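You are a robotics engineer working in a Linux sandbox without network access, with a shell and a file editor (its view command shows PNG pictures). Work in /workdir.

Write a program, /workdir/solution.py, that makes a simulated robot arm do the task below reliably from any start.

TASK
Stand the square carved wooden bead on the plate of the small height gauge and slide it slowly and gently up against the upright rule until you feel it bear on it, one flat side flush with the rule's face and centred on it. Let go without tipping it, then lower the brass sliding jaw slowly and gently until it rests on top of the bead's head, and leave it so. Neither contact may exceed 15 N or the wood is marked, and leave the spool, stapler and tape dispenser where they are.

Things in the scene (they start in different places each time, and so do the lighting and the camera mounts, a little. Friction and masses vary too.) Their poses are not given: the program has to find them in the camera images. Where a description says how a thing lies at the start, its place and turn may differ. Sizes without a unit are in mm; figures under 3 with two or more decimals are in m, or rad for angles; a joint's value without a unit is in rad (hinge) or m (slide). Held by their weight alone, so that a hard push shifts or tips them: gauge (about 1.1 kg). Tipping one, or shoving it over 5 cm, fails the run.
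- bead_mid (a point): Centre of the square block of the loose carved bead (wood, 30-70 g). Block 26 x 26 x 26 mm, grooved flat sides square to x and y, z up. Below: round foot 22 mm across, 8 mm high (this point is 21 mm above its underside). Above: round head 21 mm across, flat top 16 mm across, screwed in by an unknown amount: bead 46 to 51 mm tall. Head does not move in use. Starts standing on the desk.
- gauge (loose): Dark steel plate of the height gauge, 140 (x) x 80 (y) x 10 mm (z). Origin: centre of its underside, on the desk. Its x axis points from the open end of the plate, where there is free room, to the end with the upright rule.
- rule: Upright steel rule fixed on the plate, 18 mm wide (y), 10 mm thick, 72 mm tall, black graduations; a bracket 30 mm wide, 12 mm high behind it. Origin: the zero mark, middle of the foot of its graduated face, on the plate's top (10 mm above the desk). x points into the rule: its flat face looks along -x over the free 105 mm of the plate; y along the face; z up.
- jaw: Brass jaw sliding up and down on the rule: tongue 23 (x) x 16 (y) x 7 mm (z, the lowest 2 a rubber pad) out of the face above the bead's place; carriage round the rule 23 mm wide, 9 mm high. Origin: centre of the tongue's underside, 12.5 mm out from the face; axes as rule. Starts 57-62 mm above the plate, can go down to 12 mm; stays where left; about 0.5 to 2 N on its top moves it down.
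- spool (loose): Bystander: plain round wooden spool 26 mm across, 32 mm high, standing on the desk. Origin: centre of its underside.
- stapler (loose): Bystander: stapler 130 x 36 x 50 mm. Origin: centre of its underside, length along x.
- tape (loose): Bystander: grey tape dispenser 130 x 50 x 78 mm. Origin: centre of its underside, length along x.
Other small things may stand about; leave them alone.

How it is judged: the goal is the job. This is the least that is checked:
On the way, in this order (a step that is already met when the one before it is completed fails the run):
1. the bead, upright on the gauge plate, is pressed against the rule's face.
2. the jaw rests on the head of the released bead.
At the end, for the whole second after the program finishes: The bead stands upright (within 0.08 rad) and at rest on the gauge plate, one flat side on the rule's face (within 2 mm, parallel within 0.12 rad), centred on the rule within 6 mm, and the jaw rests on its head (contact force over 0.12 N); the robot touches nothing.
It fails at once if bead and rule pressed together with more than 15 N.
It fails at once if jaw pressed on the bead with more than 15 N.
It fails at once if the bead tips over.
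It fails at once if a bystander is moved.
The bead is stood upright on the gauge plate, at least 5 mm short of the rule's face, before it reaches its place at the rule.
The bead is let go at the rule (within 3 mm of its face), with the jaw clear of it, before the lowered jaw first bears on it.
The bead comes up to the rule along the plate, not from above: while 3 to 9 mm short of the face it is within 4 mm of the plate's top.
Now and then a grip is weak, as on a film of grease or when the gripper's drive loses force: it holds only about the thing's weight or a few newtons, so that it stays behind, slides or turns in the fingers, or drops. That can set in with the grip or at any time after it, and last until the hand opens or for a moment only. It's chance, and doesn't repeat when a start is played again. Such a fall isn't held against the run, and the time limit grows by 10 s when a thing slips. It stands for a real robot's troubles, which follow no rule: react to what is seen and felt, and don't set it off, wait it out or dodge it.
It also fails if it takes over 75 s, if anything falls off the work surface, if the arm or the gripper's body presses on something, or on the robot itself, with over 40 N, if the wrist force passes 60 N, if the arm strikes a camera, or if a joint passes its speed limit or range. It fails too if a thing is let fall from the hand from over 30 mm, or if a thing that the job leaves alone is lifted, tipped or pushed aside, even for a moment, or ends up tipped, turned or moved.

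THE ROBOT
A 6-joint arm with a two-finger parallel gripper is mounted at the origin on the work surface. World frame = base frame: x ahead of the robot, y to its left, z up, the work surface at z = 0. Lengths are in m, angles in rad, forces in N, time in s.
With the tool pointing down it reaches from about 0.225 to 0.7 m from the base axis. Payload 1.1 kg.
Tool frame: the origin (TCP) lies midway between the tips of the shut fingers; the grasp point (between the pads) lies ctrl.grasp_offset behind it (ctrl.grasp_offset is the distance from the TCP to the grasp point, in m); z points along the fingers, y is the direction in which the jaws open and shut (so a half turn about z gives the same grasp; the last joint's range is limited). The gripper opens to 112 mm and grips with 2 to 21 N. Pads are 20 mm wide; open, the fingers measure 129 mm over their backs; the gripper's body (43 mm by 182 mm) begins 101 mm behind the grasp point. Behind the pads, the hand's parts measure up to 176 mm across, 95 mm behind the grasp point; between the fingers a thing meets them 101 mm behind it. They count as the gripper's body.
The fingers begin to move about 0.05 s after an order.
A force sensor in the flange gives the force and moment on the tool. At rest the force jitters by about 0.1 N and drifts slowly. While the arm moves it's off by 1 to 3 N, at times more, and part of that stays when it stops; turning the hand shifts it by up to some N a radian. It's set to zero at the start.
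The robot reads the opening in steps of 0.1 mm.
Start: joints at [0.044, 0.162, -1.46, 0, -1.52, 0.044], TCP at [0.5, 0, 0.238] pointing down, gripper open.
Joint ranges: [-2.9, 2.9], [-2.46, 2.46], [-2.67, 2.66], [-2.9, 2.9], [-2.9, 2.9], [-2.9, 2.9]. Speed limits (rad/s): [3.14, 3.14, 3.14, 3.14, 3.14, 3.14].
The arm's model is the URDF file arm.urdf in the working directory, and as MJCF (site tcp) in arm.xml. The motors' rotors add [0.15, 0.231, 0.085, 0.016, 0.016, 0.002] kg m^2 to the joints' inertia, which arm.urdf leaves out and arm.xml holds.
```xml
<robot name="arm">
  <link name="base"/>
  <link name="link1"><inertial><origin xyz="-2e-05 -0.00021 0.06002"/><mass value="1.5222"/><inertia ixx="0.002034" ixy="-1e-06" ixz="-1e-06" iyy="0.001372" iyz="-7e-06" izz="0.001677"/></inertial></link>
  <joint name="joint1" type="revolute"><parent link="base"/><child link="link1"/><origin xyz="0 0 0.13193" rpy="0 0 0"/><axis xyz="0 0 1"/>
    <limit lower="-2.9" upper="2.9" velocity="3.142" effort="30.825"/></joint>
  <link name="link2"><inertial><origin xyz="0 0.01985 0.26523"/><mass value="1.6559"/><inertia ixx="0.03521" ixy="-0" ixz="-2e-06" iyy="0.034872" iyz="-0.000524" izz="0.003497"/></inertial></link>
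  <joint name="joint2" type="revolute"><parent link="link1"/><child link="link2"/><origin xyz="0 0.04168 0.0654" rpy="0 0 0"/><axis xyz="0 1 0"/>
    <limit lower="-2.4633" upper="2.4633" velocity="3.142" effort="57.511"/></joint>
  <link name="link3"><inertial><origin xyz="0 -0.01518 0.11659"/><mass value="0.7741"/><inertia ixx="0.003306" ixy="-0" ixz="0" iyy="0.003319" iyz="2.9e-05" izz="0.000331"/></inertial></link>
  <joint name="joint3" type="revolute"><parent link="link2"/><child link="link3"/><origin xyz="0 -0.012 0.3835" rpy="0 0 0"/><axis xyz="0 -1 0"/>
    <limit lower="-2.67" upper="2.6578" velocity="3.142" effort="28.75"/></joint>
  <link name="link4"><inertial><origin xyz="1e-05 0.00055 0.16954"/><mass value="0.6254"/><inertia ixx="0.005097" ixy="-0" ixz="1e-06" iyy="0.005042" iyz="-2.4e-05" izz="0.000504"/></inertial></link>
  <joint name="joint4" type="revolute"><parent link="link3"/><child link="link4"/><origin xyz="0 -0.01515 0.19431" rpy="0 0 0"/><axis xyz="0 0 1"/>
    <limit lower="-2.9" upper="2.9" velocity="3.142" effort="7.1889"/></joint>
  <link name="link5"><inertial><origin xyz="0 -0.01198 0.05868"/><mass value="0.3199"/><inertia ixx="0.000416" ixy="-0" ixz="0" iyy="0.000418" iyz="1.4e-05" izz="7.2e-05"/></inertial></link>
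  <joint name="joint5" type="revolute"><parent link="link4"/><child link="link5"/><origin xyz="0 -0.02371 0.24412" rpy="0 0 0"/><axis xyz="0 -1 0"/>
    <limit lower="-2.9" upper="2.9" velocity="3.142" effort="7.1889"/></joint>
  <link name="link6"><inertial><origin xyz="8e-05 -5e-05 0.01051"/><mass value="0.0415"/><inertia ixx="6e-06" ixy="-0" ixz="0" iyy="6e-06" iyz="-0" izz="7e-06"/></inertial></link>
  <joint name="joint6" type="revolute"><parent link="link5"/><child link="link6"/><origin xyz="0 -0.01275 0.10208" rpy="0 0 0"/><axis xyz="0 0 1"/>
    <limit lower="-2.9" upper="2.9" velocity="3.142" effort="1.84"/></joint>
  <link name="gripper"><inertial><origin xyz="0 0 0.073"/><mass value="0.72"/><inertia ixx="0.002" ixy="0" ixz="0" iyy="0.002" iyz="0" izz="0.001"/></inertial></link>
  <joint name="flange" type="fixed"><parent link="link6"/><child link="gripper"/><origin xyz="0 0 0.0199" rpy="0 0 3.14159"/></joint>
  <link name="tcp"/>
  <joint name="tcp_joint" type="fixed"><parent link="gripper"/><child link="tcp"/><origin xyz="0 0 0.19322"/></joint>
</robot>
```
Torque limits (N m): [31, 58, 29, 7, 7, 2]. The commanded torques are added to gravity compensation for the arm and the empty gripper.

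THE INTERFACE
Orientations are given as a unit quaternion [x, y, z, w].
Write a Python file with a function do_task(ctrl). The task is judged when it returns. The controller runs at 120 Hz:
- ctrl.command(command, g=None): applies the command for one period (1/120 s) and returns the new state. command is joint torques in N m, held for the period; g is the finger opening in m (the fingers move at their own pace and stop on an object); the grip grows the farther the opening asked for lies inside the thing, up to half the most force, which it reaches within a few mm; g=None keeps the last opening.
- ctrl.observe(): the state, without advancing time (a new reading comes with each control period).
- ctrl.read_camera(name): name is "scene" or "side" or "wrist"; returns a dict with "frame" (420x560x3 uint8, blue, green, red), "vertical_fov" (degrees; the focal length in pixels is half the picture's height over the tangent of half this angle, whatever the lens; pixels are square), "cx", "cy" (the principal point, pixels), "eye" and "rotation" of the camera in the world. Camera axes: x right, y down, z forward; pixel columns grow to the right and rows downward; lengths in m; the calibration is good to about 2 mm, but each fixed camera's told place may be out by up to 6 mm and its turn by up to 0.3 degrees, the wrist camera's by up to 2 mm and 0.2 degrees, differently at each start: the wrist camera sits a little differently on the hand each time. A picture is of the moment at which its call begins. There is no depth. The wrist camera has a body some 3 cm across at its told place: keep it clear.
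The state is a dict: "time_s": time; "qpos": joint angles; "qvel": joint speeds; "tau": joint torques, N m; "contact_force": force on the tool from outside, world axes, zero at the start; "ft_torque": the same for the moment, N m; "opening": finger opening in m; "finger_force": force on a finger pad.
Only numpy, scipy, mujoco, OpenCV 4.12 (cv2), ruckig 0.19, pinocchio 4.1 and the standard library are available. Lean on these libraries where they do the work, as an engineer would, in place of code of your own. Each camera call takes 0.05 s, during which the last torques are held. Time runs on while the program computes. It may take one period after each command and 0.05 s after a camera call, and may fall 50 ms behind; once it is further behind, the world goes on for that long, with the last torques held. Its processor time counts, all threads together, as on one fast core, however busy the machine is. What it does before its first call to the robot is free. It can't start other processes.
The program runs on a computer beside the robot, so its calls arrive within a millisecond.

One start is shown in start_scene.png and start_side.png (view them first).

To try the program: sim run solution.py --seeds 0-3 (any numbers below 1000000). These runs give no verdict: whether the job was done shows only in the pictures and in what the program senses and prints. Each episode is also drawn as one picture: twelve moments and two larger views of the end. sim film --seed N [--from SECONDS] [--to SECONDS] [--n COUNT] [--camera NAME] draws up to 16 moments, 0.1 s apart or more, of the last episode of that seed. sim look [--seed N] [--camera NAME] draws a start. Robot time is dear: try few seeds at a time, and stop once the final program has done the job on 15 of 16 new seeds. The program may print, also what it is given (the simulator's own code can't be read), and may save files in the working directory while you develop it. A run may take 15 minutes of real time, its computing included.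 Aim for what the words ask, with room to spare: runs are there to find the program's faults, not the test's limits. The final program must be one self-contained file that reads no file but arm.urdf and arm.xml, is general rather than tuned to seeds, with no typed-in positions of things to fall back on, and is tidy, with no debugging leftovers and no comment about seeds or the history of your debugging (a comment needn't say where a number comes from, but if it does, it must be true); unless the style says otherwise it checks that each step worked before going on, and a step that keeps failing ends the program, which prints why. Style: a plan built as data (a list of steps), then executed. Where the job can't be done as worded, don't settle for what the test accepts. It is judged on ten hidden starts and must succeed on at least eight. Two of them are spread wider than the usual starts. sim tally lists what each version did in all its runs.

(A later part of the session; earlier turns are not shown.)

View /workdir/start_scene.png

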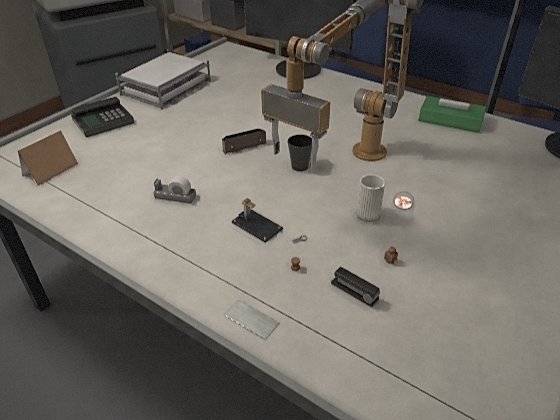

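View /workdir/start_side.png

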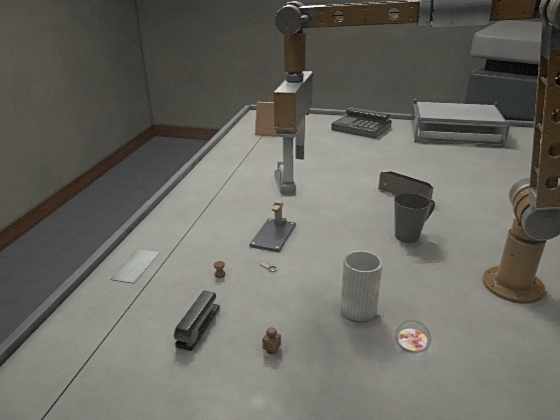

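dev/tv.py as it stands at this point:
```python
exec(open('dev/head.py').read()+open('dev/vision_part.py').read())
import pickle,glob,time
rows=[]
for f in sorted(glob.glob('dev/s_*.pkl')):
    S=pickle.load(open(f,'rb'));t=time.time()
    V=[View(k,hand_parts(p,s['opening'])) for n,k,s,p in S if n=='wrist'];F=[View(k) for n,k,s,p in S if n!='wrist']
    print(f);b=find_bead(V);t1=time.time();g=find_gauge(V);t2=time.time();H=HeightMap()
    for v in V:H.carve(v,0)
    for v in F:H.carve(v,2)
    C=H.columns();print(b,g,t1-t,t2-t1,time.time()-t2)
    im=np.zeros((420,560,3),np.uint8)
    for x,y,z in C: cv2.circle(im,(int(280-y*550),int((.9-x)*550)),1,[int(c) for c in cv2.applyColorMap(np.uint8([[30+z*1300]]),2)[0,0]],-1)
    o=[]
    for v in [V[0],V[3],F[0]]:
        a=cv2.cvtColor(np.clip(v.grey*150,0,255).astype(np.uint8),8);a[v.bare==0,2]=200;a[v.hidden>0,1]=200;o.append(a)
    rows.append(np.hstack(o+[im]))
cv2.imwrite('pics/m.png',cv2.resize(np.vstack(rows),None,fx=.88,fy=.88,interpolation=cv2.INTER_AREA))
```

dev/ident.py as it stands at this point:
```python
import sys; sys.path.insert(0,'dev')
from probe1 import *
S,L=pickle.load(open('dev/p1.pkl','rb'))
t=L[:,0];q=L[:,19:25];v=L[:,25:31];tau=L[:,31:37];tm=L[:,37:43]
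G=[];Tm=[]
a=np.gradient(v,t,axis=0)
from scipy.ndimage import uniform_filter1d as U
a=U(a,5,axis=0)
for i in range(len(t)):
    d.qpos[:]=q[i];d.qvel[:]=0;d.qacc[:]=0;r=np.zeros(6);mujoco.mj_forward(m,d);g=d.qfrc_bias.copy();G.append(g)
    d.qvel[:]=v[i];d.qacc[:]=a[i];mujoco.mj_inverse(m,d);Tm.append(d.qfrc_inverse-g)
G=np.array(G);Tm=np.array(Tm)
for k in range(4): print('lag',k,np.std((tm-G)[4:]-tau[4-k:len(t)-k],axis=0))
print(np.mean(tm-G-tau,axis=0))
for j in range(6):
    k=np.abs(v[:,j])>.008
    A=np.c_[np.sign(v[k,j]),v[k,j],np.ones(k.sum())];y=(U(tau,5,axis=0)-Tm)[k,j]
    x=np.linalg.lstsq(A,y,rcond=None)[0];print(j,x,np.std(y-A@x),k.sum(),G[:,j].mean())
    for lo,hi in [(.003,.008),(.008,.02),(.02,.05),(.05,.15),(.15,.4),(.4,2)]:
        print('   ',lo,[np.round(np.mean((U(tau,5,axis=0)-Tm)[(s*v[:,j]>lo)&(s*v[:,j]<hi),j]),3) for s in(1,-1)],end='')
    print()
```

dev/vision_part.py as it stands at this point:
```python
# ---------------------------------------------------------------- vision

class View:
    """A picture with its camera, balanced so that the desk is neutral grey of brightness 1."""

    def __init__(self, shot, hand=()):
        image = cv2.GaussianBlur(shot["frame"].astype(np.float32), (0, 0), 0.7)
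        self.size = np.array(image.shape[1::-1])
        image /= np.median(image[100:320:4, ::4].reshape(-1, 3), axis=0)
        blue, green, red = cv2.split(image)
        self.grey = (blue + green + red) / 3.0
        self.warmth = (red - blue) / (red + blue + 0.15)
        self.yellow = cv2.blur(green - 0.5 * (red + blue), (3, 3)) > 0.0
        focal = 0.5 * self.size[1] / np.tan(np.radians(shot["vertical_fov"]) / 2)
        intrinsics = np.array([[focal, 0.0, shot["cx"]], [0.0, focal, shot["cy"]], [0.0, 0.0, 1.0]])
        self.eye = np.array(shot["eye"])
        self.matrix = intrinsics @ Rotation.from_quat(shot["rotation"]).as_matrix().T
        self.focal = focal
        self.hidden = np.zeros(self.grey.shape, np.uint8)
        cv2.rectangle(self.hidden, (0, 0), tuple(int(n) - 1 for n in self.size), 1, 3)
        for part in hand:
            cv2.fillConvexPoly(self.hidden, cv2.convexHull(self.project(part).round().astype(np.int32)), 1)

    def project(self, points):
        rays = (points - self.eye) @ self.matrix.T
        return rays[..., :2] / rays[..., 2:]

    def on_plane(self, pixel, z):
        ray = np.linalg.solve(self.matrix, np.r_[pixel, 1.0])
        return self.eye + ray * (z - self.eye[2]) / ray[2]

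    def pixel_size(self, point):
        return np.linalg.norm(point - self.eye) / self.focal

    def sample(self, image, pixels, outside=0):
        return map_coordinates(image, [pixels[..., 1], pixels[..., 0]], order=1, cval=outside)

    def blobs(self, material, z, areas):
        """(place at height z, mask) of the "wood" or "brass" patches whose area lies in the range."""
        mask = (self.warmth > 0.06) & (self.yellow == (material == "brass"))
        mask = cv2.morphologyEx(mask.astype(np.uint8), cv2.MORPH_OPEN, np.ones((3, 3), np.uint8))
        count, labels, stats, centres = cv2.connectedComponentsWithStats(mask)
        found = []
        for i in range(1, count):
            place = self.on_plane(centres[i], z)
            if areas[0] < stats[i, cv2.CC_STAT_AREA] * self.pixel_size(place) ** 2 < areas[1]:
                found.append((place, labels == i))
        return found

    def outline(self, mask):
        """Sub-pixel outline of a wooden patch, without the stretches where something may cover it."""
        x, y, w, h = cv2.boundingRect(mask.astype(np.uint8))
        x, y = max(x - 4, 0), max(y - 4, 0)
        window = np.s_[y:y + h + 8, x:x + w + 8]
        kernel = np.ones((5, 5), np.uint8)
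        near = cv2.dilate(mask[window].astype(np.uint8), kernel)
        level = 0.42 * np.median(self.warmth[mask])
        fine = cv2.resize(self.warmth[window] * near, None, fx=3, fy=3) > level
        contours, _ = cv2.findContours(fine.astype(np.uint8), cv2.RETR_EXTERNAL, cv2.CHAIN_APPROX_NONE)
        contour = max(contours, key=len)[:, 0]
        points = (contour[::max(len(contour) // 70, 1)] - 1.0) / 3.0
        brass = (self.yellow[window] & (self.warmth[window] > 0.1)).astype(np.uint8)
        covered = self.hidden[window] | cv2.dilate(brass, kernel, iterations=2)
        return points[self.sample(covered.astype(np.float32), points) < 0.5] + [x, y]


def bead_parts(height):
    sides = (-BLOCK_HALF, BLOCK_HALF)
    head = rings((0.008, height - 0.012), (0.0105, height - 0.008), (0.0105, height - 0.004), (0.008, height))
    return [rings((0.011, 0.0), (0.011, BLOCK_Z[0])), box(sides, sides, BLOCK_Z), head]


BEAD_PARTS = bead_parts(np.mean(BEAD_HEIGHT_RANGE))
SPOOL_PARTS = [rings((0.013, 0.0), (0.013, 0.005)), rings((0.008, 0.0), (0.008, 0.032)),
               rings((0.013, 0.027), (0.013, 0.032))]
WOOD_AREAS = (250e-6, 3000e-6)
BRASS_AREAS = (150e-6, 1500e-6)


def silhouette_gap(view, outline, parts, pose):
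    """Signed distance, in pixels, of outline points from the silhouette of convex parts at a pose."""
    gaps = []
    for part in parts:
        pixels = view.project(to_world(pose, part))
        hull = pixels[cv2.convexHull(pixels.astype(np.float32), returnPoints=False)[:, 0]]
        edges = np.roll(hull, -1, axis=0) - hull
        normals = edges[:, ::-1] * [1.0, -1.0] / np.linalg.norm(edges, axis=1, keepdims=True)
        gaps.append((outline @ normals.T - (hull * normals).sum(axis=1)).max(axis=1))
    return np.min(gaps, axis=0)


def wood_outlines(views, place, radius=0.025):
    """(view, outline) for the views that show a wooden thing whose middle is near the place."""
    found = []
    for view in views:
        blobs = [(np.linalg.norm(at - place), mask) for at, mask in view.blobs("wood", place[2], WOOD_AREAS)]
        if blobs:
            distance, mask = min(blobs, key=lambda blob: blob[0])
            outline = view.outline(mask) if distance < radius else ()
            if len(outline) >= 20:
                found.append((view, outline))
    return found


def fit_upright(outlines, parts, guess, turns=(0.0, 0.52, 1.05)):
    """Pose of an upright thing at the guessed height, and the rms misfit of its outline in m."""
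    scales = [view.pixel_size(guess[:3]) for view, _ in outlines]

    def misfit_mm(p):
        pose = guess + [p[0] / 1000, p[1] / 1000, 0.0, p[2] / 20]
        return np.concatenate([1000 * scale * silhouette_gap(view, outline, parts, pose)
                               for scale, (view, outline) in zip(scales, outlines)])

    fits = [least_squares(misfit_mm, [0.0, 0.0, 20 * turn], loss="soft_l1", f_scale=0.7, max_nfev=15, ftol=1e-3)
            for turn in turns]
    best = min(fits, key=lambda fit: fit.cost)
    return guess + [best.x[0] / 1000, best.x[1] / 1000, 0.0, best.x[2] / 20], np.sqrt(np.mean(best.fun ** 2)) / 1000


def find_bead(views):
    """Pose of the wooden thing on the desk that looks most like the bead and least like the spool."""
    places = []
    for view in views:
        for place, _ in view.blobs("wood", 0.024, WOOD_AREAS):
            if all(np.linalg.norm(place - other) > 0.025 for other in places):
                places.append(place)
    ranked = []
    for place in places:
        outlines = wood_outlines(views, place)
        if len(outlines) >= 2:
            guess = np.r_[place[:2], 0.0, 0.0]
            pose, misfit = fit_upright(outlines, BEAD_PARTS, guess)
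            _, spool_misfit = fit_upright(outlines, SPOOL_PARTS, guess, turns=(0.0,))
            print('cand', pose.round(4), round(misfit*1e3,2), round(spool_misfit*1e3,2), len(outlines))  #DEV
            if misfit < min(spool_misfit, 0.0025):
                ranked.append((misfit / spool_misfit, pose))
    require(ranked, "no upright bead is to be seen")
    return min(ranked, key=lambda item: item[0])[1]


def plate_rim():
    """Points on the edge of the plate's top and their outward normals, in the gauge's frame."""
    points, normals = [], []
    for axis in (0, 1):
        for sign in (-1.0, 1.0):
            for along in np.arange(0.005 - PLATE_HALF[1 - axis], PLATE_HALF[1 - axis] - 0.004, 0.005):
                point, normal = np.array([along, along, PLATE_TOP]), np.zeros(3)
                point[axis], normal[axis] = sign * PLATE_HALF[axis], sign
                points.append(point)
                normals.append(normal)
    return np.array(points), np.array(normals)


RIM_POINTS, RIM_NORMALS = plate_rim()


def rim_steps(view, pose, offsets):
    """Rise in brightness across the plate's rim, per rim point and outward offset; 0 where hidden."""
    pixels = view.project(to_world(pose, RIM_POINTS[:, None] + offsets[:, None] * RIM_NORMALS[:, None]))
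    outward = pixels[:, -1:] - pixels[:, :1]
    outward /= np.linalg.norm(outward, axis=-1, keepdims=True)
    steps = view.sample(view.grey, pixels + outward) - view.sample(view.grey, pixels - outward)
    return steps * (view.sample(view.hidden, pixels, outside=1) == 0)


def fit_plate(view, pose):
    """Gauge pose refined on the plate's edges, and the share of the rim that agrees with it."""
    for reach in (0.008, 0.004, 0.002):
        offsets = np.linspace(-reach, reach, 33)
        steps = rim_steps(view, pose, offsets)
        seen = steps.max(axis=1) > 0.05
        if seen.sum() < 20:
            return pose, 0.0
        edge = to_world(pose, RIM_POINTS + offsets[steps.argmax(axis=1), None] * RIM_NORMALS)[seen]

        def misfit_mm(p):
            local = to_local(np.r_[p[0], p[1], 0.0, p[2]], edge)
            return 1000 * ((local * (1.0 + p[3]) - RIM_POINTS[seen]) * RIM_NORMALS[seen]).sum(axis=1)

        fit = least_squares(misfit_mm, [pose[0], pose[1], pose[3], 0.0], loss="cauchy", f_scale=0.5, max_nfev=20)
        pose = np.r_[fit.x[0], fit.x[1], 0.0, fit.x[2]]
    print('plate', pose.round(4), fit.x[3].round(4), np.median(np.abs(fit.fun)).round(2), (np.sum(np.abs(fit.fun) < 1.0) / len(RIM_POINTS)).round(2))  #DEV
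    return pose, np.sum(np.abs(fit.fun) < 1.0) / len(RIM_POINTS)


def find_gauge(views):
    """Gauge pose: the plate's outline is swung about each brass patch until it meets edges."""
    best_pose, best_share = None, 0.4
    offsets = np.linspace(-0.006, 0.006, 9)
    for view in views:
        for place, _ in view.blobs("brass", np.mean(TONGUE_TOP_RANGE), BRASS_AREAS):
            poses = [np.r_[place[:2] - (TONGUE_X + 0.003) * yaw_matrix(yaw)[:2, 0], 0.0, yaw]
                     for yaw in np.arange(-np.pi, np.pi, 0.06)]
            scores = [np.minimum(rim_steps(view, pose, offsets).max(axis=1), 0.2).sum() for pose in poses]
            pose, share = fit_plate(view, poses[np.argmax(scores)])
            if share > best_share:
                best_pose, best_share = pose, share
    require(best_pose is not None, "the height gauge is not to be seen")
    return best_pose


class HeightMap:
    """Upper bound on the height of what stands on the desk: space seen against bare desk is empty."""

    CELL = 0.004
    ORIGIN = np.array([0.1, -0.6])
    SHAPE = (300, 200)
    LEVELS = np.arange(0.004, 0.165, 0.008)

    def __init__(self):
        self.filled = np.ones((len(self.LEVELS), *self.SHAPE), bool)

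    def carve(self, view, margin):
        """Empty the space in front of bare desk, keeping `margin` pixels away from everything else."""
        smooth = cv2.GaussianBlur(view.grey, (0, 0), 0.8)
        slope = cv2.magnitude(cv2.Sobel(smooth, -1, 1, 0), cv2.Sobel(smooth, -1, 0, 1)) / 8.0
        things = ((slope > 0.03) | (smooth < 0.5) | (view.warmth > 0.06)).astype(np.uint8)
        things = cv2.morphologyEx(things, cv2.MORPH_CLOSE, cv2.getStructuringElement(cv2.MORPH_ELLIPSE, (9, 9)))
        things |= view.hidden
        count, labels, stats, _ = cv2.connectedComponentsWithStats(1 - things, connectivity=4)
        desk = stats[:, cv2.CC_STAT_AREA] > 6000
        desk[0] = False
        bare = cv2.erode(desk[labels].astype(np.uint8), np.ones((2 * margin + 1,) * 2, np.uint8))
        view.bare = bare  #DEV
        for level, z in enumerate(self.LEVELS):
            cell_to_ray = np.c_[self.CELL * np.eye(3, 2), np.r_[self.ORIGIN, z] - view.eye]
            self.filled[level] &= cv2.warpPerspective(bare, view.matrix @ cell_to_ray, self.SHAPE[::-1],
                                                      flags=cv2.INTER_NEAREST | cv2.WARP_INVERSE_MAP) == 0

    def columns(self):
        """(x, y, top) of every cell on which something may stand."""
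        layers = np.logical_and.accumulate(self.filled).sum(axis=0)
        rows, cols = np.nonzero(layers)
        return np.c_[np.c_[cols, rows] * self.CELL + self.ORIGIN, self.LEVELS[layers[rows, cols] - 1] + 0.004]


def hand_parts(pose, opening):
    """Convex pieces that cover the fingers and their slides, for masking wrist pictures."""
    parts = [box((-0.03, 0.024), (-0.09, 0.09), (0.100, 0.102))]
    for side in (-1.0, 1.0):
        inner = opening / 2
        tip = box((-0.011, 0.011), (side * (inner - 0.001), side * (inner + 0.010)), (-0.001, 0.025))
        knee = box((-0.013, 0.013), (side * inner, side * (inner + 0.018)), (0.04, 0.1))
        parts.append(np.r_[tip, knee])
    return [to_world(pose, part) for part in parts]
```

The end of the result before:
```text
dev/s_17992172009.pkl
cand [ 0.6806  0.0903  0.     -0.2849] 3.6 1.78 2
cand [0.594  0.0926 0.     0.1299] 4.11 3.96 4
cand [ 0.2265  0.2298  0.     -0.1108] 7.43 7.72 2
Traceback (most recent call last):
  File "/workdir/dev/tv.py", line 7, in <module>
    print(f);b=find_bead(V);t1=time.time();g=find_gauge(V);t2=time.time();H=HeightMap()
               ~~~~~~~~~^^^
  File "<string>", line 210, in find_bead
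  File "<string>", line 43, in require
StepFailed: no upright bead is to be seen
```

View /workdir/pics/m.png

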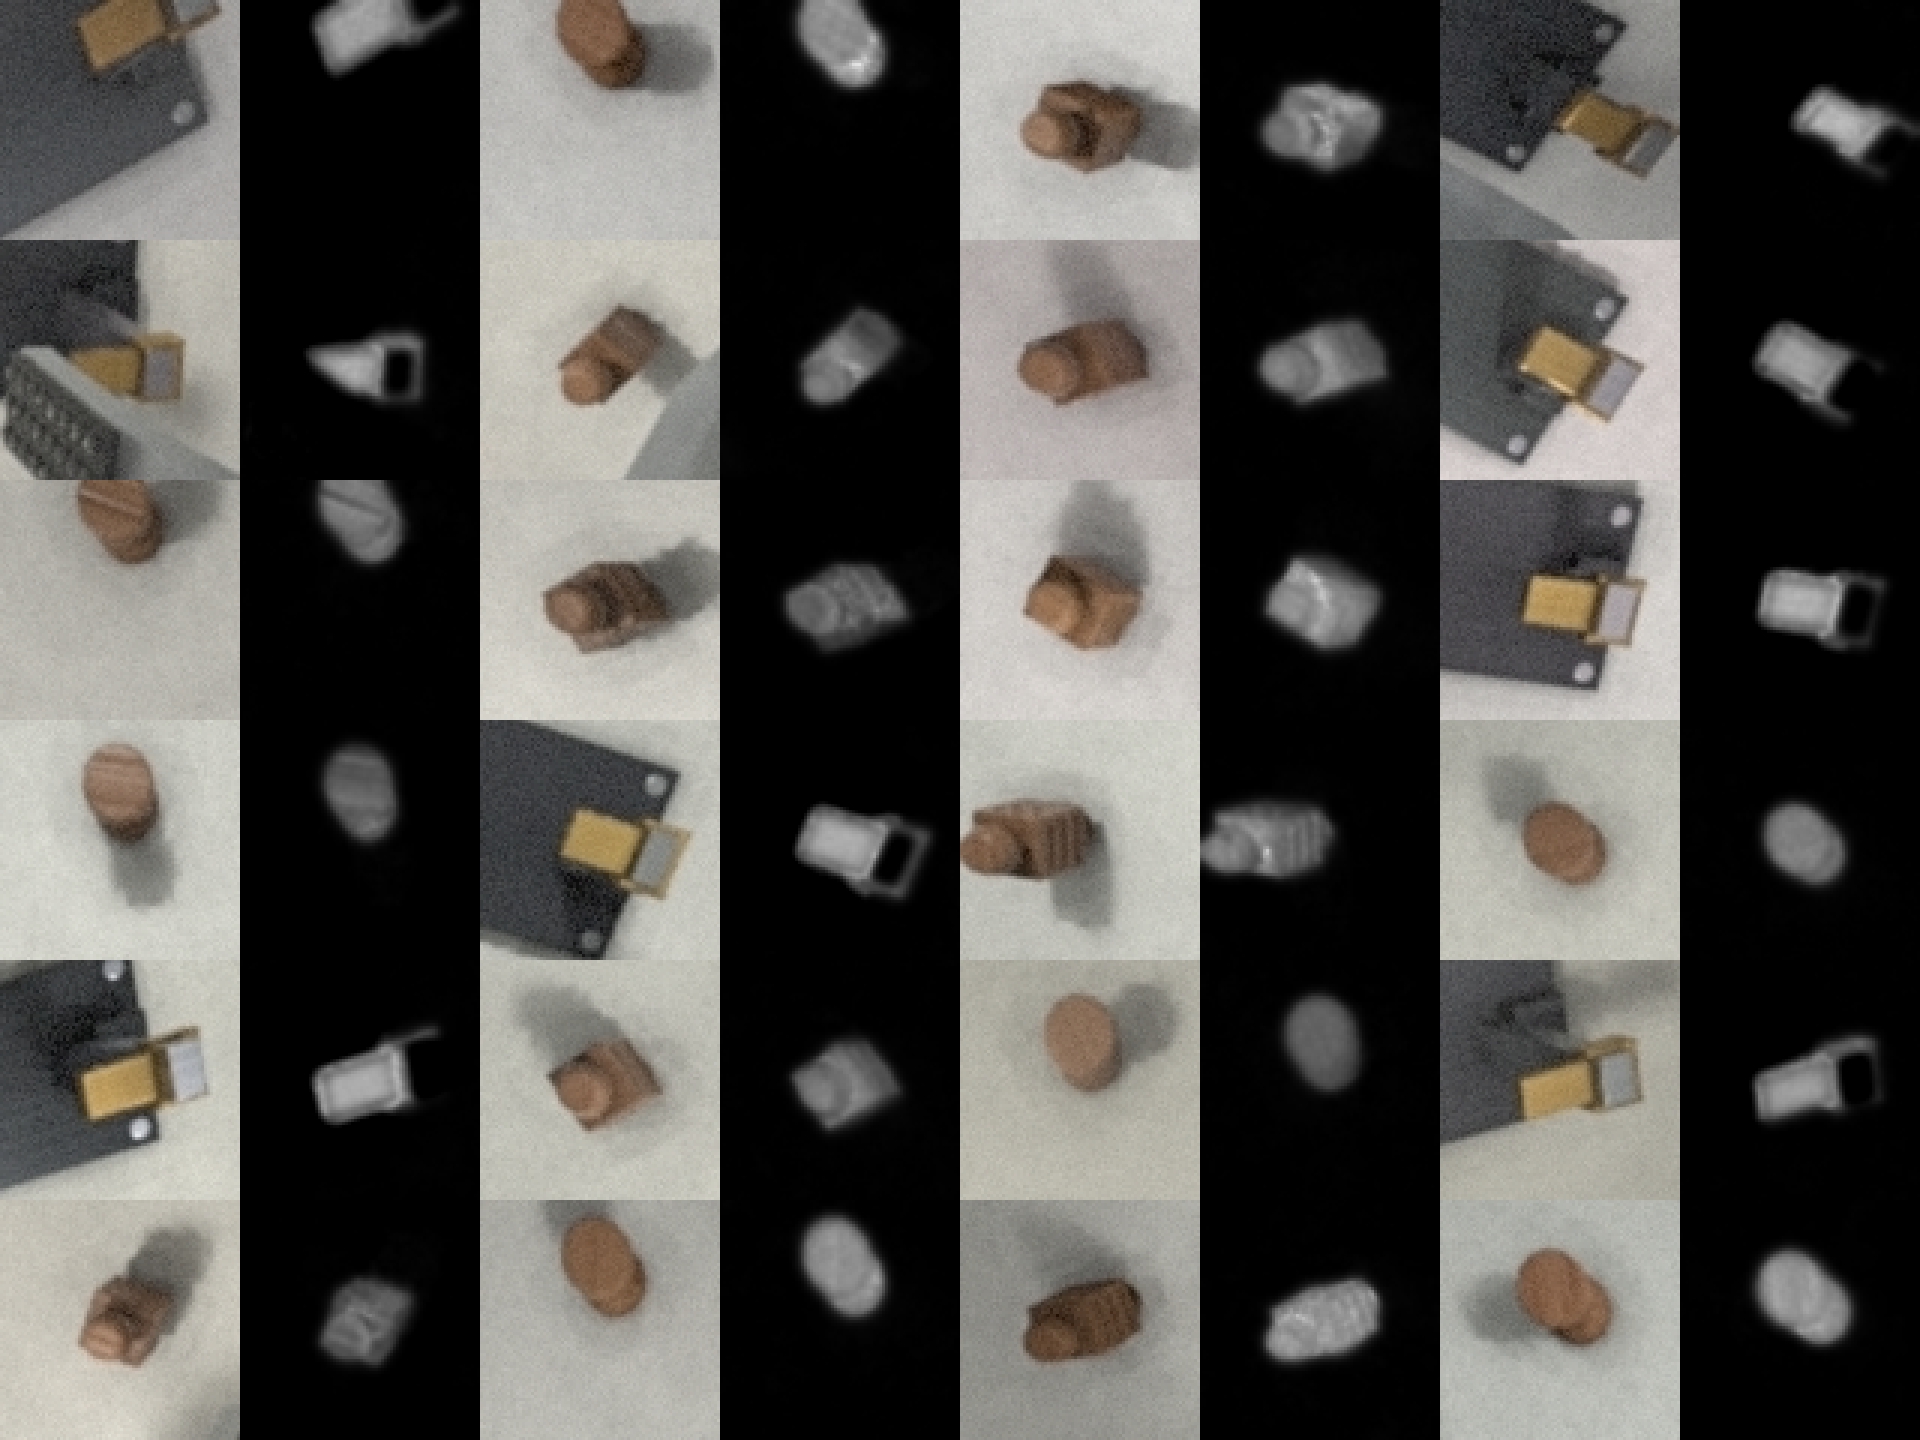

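```bash
cd /workdir; cat > dev/dist.py <<'E'
exec(open('dev/head.py').read()+open('dev/vision_part.py').read())
import pickle,glob,time
np.set_printoptions(precision=4,suppress=True,linewidth=160)
for f in sorted(glob.glob('dev/s_*.pkl'))+['dev/p1.pkl']:
    S=pickle.load(open(f,'rb'))
    if 'p1' in f: V=[View(k) for n,k,s in S[0] if n=='wrist']
    else: V=[View(k,hand_parts(p,s['opening'])) for n,k,s,p in S if n=='wrist']
    print(f)
    for v in V:
        for pl,m in v.blobs('wood',.024,WOOD_AREAS):
            o=v.outline(m)
            if len(o)<20 or pl[0]<.3:continue
            g=np.r_[pl[:2],0,0];b,e=fit_upright([(v,o)],BEAD_PARTS,g);s,e2=fit_upright([(v,o)],SPOOL_PARTS,g)
            print('  ',o.mean(0).round(),b,round(e*1e3,2),round(e2*1e3,2))
        try:find_gauge([v])
        except StepFailed:pass
E
python dev/dist.py
```

```text
dev/s_17992172009.pkl
   [383.  60.] [0.68   0.0925 0.     0.447 ] 3.37 1.9
   [377. 130.] [0.5938 0.0919 0.     0.134 ] 0.55 2.04
   [385.  10.] [0.5917 0.0924 0.     0.4663] 4.26 4.36
   [104.  10.] [ 0.5902  0.0924  0.     -0.364 ] 4.24 4.13
plate [ 0.5746 -0.2472  0.     -1.7424] -0.0281 0.07 0.57
   [113.  60.] [ 0.6798  0.087   0.     -0.2861] 3.06 1.18
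   [119. 129.] [0.5941 0.0934 0.     0.1276] 0.79 1.6
plate [ 0.5756 -0.2443  0.     -1.7356] -0.0089 0.48 0.7
dev/s_17992174113.pkl
   [421.  35.] [0.7065 0.045  0.     0.4654] 3.45 1.7
   [223. 152.] [0.563  0.302  0.     0.4913] 0.8 1.86
   [218.  33.] [0.5642 0.3011 0.     0.4767] 1.05 2.17
plate [0.2448 0.1735 0.     0.0975] 0.0117 1.31 0.18
plate [ 0.2447  0.1708  0.     -3.0322] -0.0462 1.09 0.17
   [149.  38.] [0.7073 0.0392 0.     1.0787] 3.09 1.37
plate [ 0.6739 -0.0909  0.     -1.9934] -0.0087 0.47 0.77
plate [ 0.6731 -0.0916  0.     -1.9945] -0.0011 0.08 0.74
dev/s_17992174115.pkl
   [364.  40.] [0.7009 0.1173 0.     0.8353] 3.74 2.21
   [365. 106.] [ 0.6221  0.1087  0.     -0.145 ] 1.55 1.93
plate [ 0.2728  0.2181  0.     -1.768 ] -0.0377 0.48 0.25
plate [ 0.2478  0.1715  0.     -3.0507] -0.0464 1.01 0.18
   [92. 43.] [0.7013 0.1108 0.     1.2308] 3.83 1.9
   [103. 110.] [ 0.6216  0.1122  0.     -0.2081] 0.82 2.0
plate [ 0.6827 -0.0945  0.     -1.1752] -0.0316 0.34 0.9
dev/s_17992174124.pkl
   [355.  35.] [0.7081 0.128  0.     0.931 ] 2.67 0.88
   [326. 221.] [ 0.4633  0.1576  0.     -0.3399] 1.02 2.28
   [330. 115.] [ 0.4633  0.1578  0.     -0.3907] 0.76 2.33
   [ 69. 112.] [ 0.4626  0.1588  0.     -0.2484] 1.16 2.75
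plate [ 0.275   0.1774  0.     -2.8229] -0.1536 0.29 0.26
   [84. 39.] [0.7066 0.1207 0.     1.2189] 3.69 1.58
   [ 86. 223.] [0.4628 0.1584 0.     1.0192] 1.28 3.55
plate [ 0.6369 -0.256   0.     -1.9579] -0.0176 0.31 0.81
dev/p1.pkl
   [ 45. 106.] [0.5899 0.293  0.     1.0068] 1.64 3.87
plate [ 0.476  -0.1143  0.     -2.1027] -0.0215 0.22 0.79
   [171.  62.] [ 0.5904  0.2928  0.     -0.7018] 1.0 2.17
plate [ 0.475  -0.1144  0.     -2.1043] -0.0047 0.27 0.74
plate [ 0.4749 -0.1145  0.     -2.1006] -0.0048 0.22 0.82
   [  3. 320.] [0.6794 0.0712 0.     0.6886] 5.02 6.03
plate [ 0.4759 -0.1131  0.     -2.0954] -0.0119 0.44 0.86
   [200.  39.] [0.5905 0.2922 0.     0.8106] 0.8 2.35
   [395.  27.] [ 0.5913  0.291   0.     -0.8135] 0.96 3.25
   [388.  27.] [0.5911 0.2908 0.     0.7855] 0.88 3.37
```

```bash
cd /workdir; sed -i 's/self.sample(covered.astype(np.float32), points) < 0.5/self.sample(covered.astype(np.float32), points, outside=1) < 0.5/' dev/vision_part.py; python dev/tv.py
```

View /workdir/pics/m.png

```text
dev/s_17992172009.pkl
cand [ 0.6806  0.0903  0.     -0.2849] 3.6 1.78 2
cand [0.5943 0.0926 0.     0.1216] 1.02 3.33 4
cand [ 0.2265  0.2298  0.     -0.1108] 7.43 7.72 2
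plate [ 0.5746 -0.2472  0.     -1.7424] -0.0281 0.07 0.57
plate [ 0.5756 -0.2443  0.     -1.7356] -0.0089 0.48 0.7
[0.59433271 0.09257426 0.         0.12159066] [ 0.57557288 -0.24427253  0.         -1.73562045] 0.9565558433532715 0.658210277557373 0.1439507007598877
dev/s_17992174113.pkl
cand [0.7086 0.0417 0.     0.5911] 3.82 1.6 2
cand [0.5636 0.3014 0.     0.4723] 1.1 2.35 2
cand [0.2284 0.2347 0.     0.5296] 7.42 5.61 2
plate [0.2448 0.1735 0.     0.0975] 0.0117 1.31 0.18
plate [ 0.2447  0.1708  0.     -3.0322] -0.0462 1.09 0.17
plate [ 0.6739 -0.0909  0.     -1.9934] -0.0087 0.47 0.77
plate [ 0.6731 -0.0916  0.     -1.9945] -0.0011 0.08 0.74
[0.56363663 0.3013833  0.         0.47227316] [ 0.67390841 -0.09090565  0.         -1.99336492] 0.4739112854003906 0.3261699676513672 0.0868232250213623
dev/s_17992174115.pkl
cand [ 0.7035  0.1161  0.     -0.4385] 4.07 2.03 2
cand [ 0.6217  0.1109  0.     -0.1906] 1.75 3.42 2
cand [0.2277 0.2347 0.     0.5266] 6.89 5.84 2
plate [ 0.2728  0.2181  0.     -1.768 ] -0.0377 0.48 0.25
plate [ 0.2478  0.1715  0.     -3.0507] -0.0464 1.01 0.18
plate [ 0.6827 -0.0945  0.     -1.1752] -0.0316 0.34 0.9
[ 0.62172044  0.11092463  0.         -0.19056833] [ 0.68266934 -0.09454582  0.         -1.17524755] 0.6040482521057129 0.5053884983062744 0.11550140380859375
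dev/s_17992174124.pkl
cand [0.7088 0.1265 0.     1.1307] 3.67 1.24 2
cand [ 0.463   0.1582  0.     -0.3156] 1.2 3.47 4
cand [ 0.2268  0.2315  0.     -0.1554] 7.52 7.53 2
plate [ 0.275   0.1774  0.     -2.8229] -0.1536 0.29 0.26
plate [ 0.6369 -0.256   0.     -1.9579] -0.0176 0.31 0.81
[ 0.46300357  0.15824724  0.         -0.31559958] [ 0.63689953 -0.25601459  0.         -1.95791163] 0.8002843856811523 0.23759984970092773 0.08637404441833496
```

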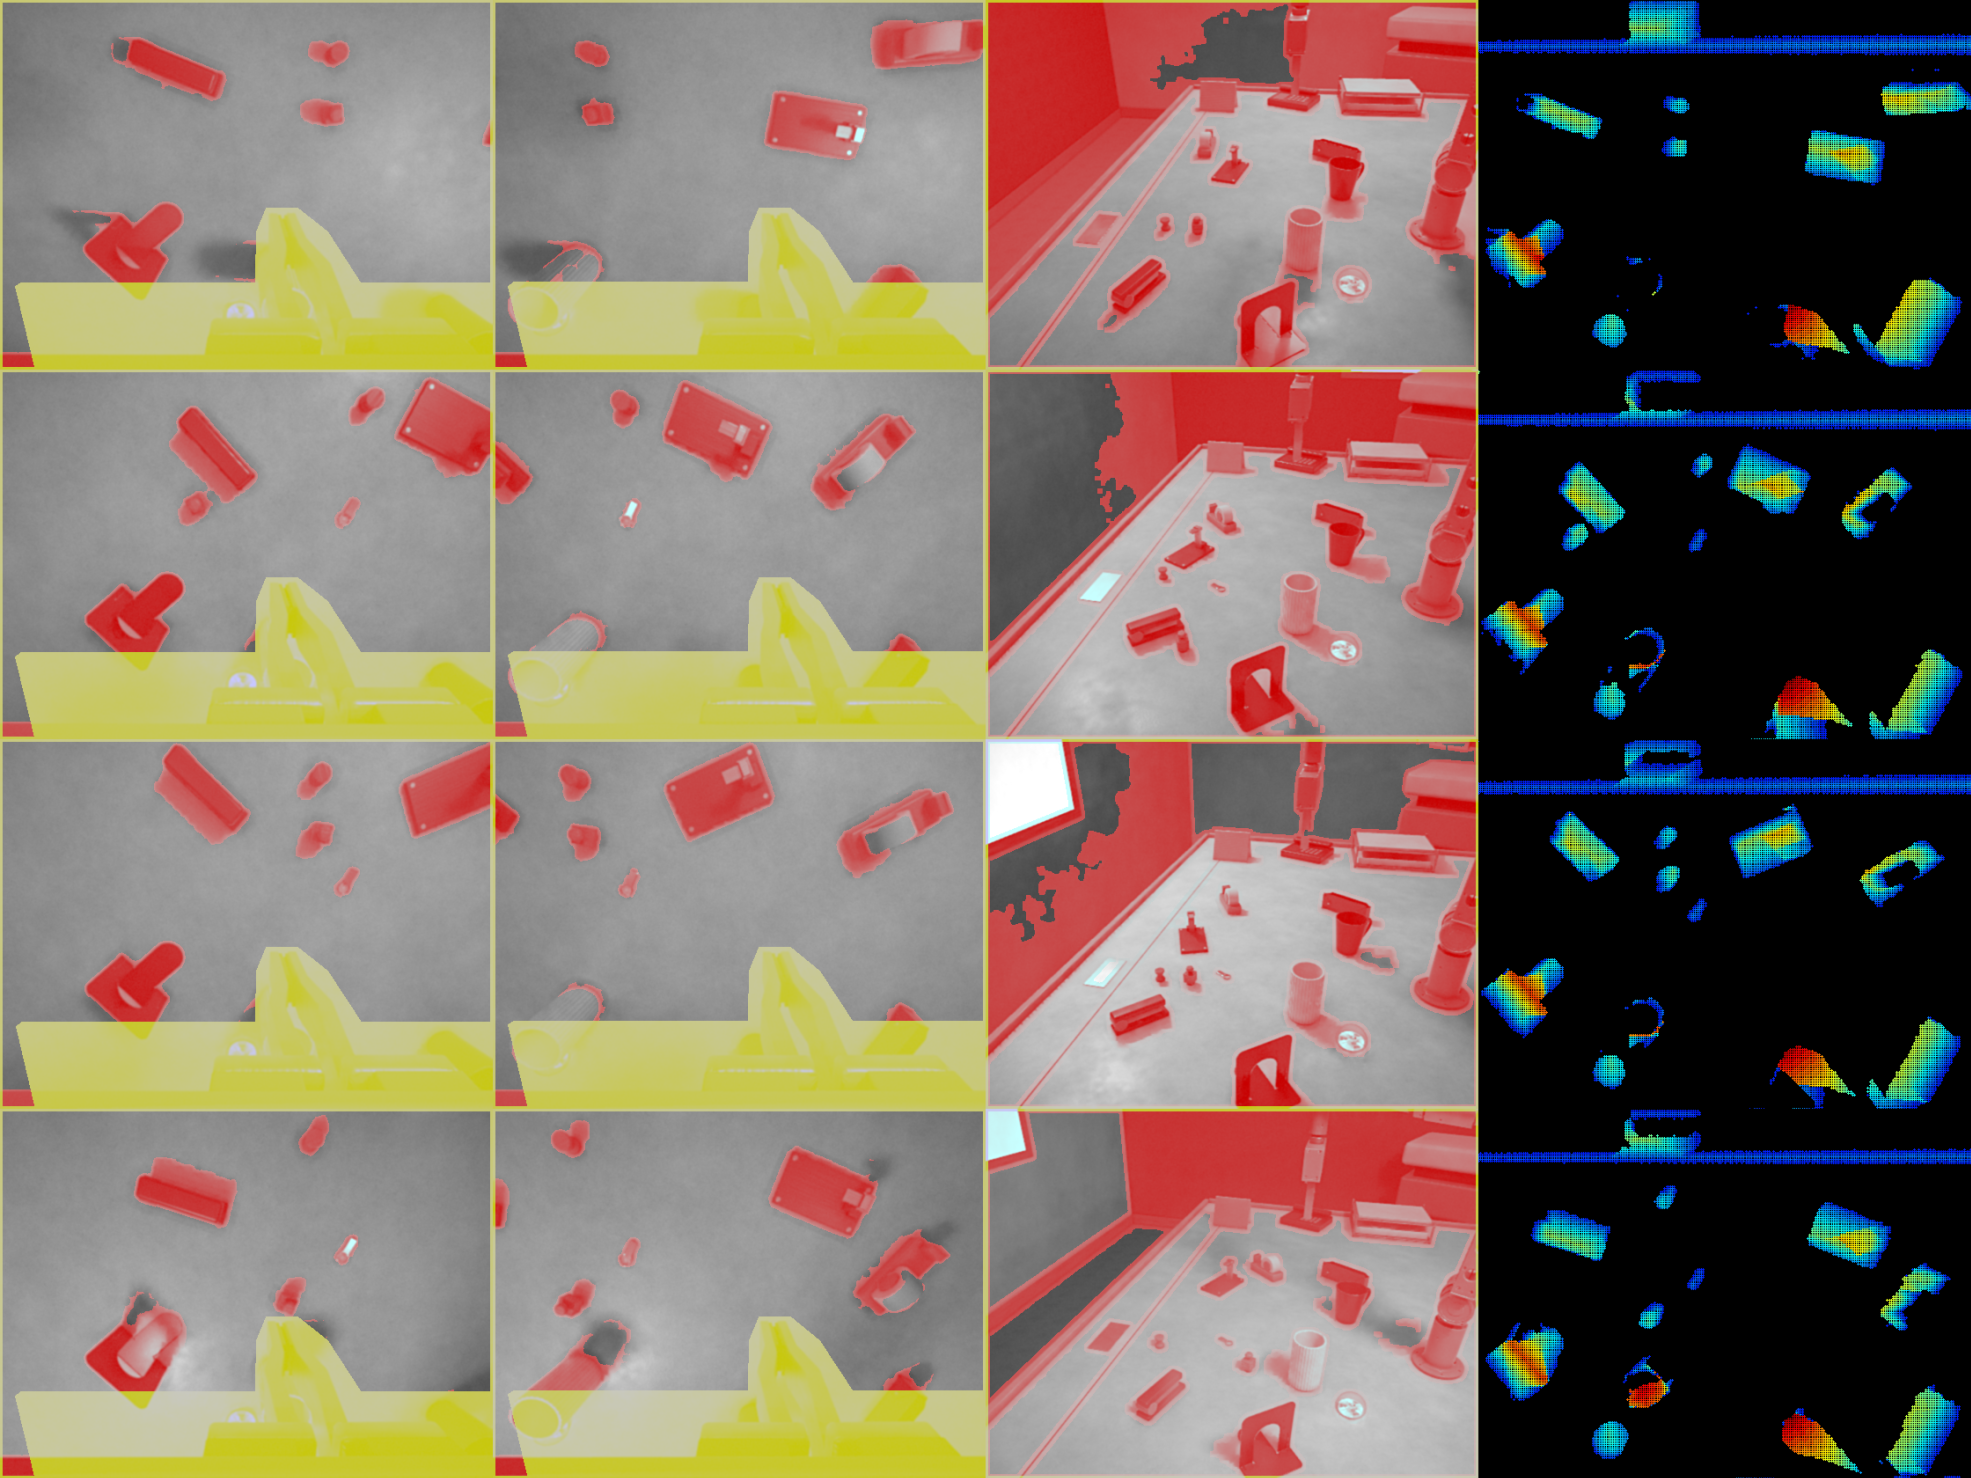

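```bash
cd /workdir; python - <<'E'
s=open('dev/vision_part.py').read()
a=s.index('    def carve');b=s.index('        view.bare')
s=s[:a]+'''    def carve(self, view, fixed=False):
        """Empty the space in front of bare desk. The fixed cameras are noisier and less exactly placed."""
        smooth = cv2.GaussianBlur(view.grey, (0, 0), 0.8)
        slope = cv2.magnitude(cv2.Sobel(smooth, -1, 1, 0), cv2.Sobel(smooth, -1, 0, 1)) / 8.0
        things = (slope > (0.028 if fixed else 0.016)) | (smooth < 0.5) | (view.warmth > 0.06)
        things = (things & (view.hidden == 0)).astype(np.uint8)
        things = cv2.morphologyEx(things, cv2.MORPH_CLOSE, np.ones((7, 7) if fixed else (11, 11), np.uint8))
        contours, _ = cv2.findContours(things, cv2.RETR_LIST, cv2.CHAIN_APPROX_SIMPLE)
        for hull in map(cv2.convexHull, contours):
            if cv2.contourArea(hull) < (6000 if fixed else 20000):
                cv2.fillConvexPoly(things, hull, 1)
        bare = 1 - cv2.dilate(things | view.hidden, np.ones((5, 5) if fixed else (1, 1), np.uint8))
'''+s[b:]
s=s.replace("box((-0.03, 0.024), (-0.09, 0.09), (0.100, 0.102))","box((-0.03, 0.018), (-0.12, 0.12), (0.104, 0.106))").replace("(0.04, 0.1))","(0.04, 0.105))")
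open('dev/vision_part.py','w').write(s)
E
sed -i 's/H.carve(v,0)/H.carve(v)/;s/H.carve(v,2)/H.carve(v,True)/;s/V\[0\],V\[3\]/V[1],V[3]/' dev/tv.py; echo 'k=np.hypot(C[:,0]-.35,C[:,1]-.2)<.06;print(np.percentile(C[k,2],[50,75,100]))' >> dev/tv.py; python dev/tv.py | tail -1
```

View /workdir/pics/m.png

```text
[0.144 0.152 0.168]
```

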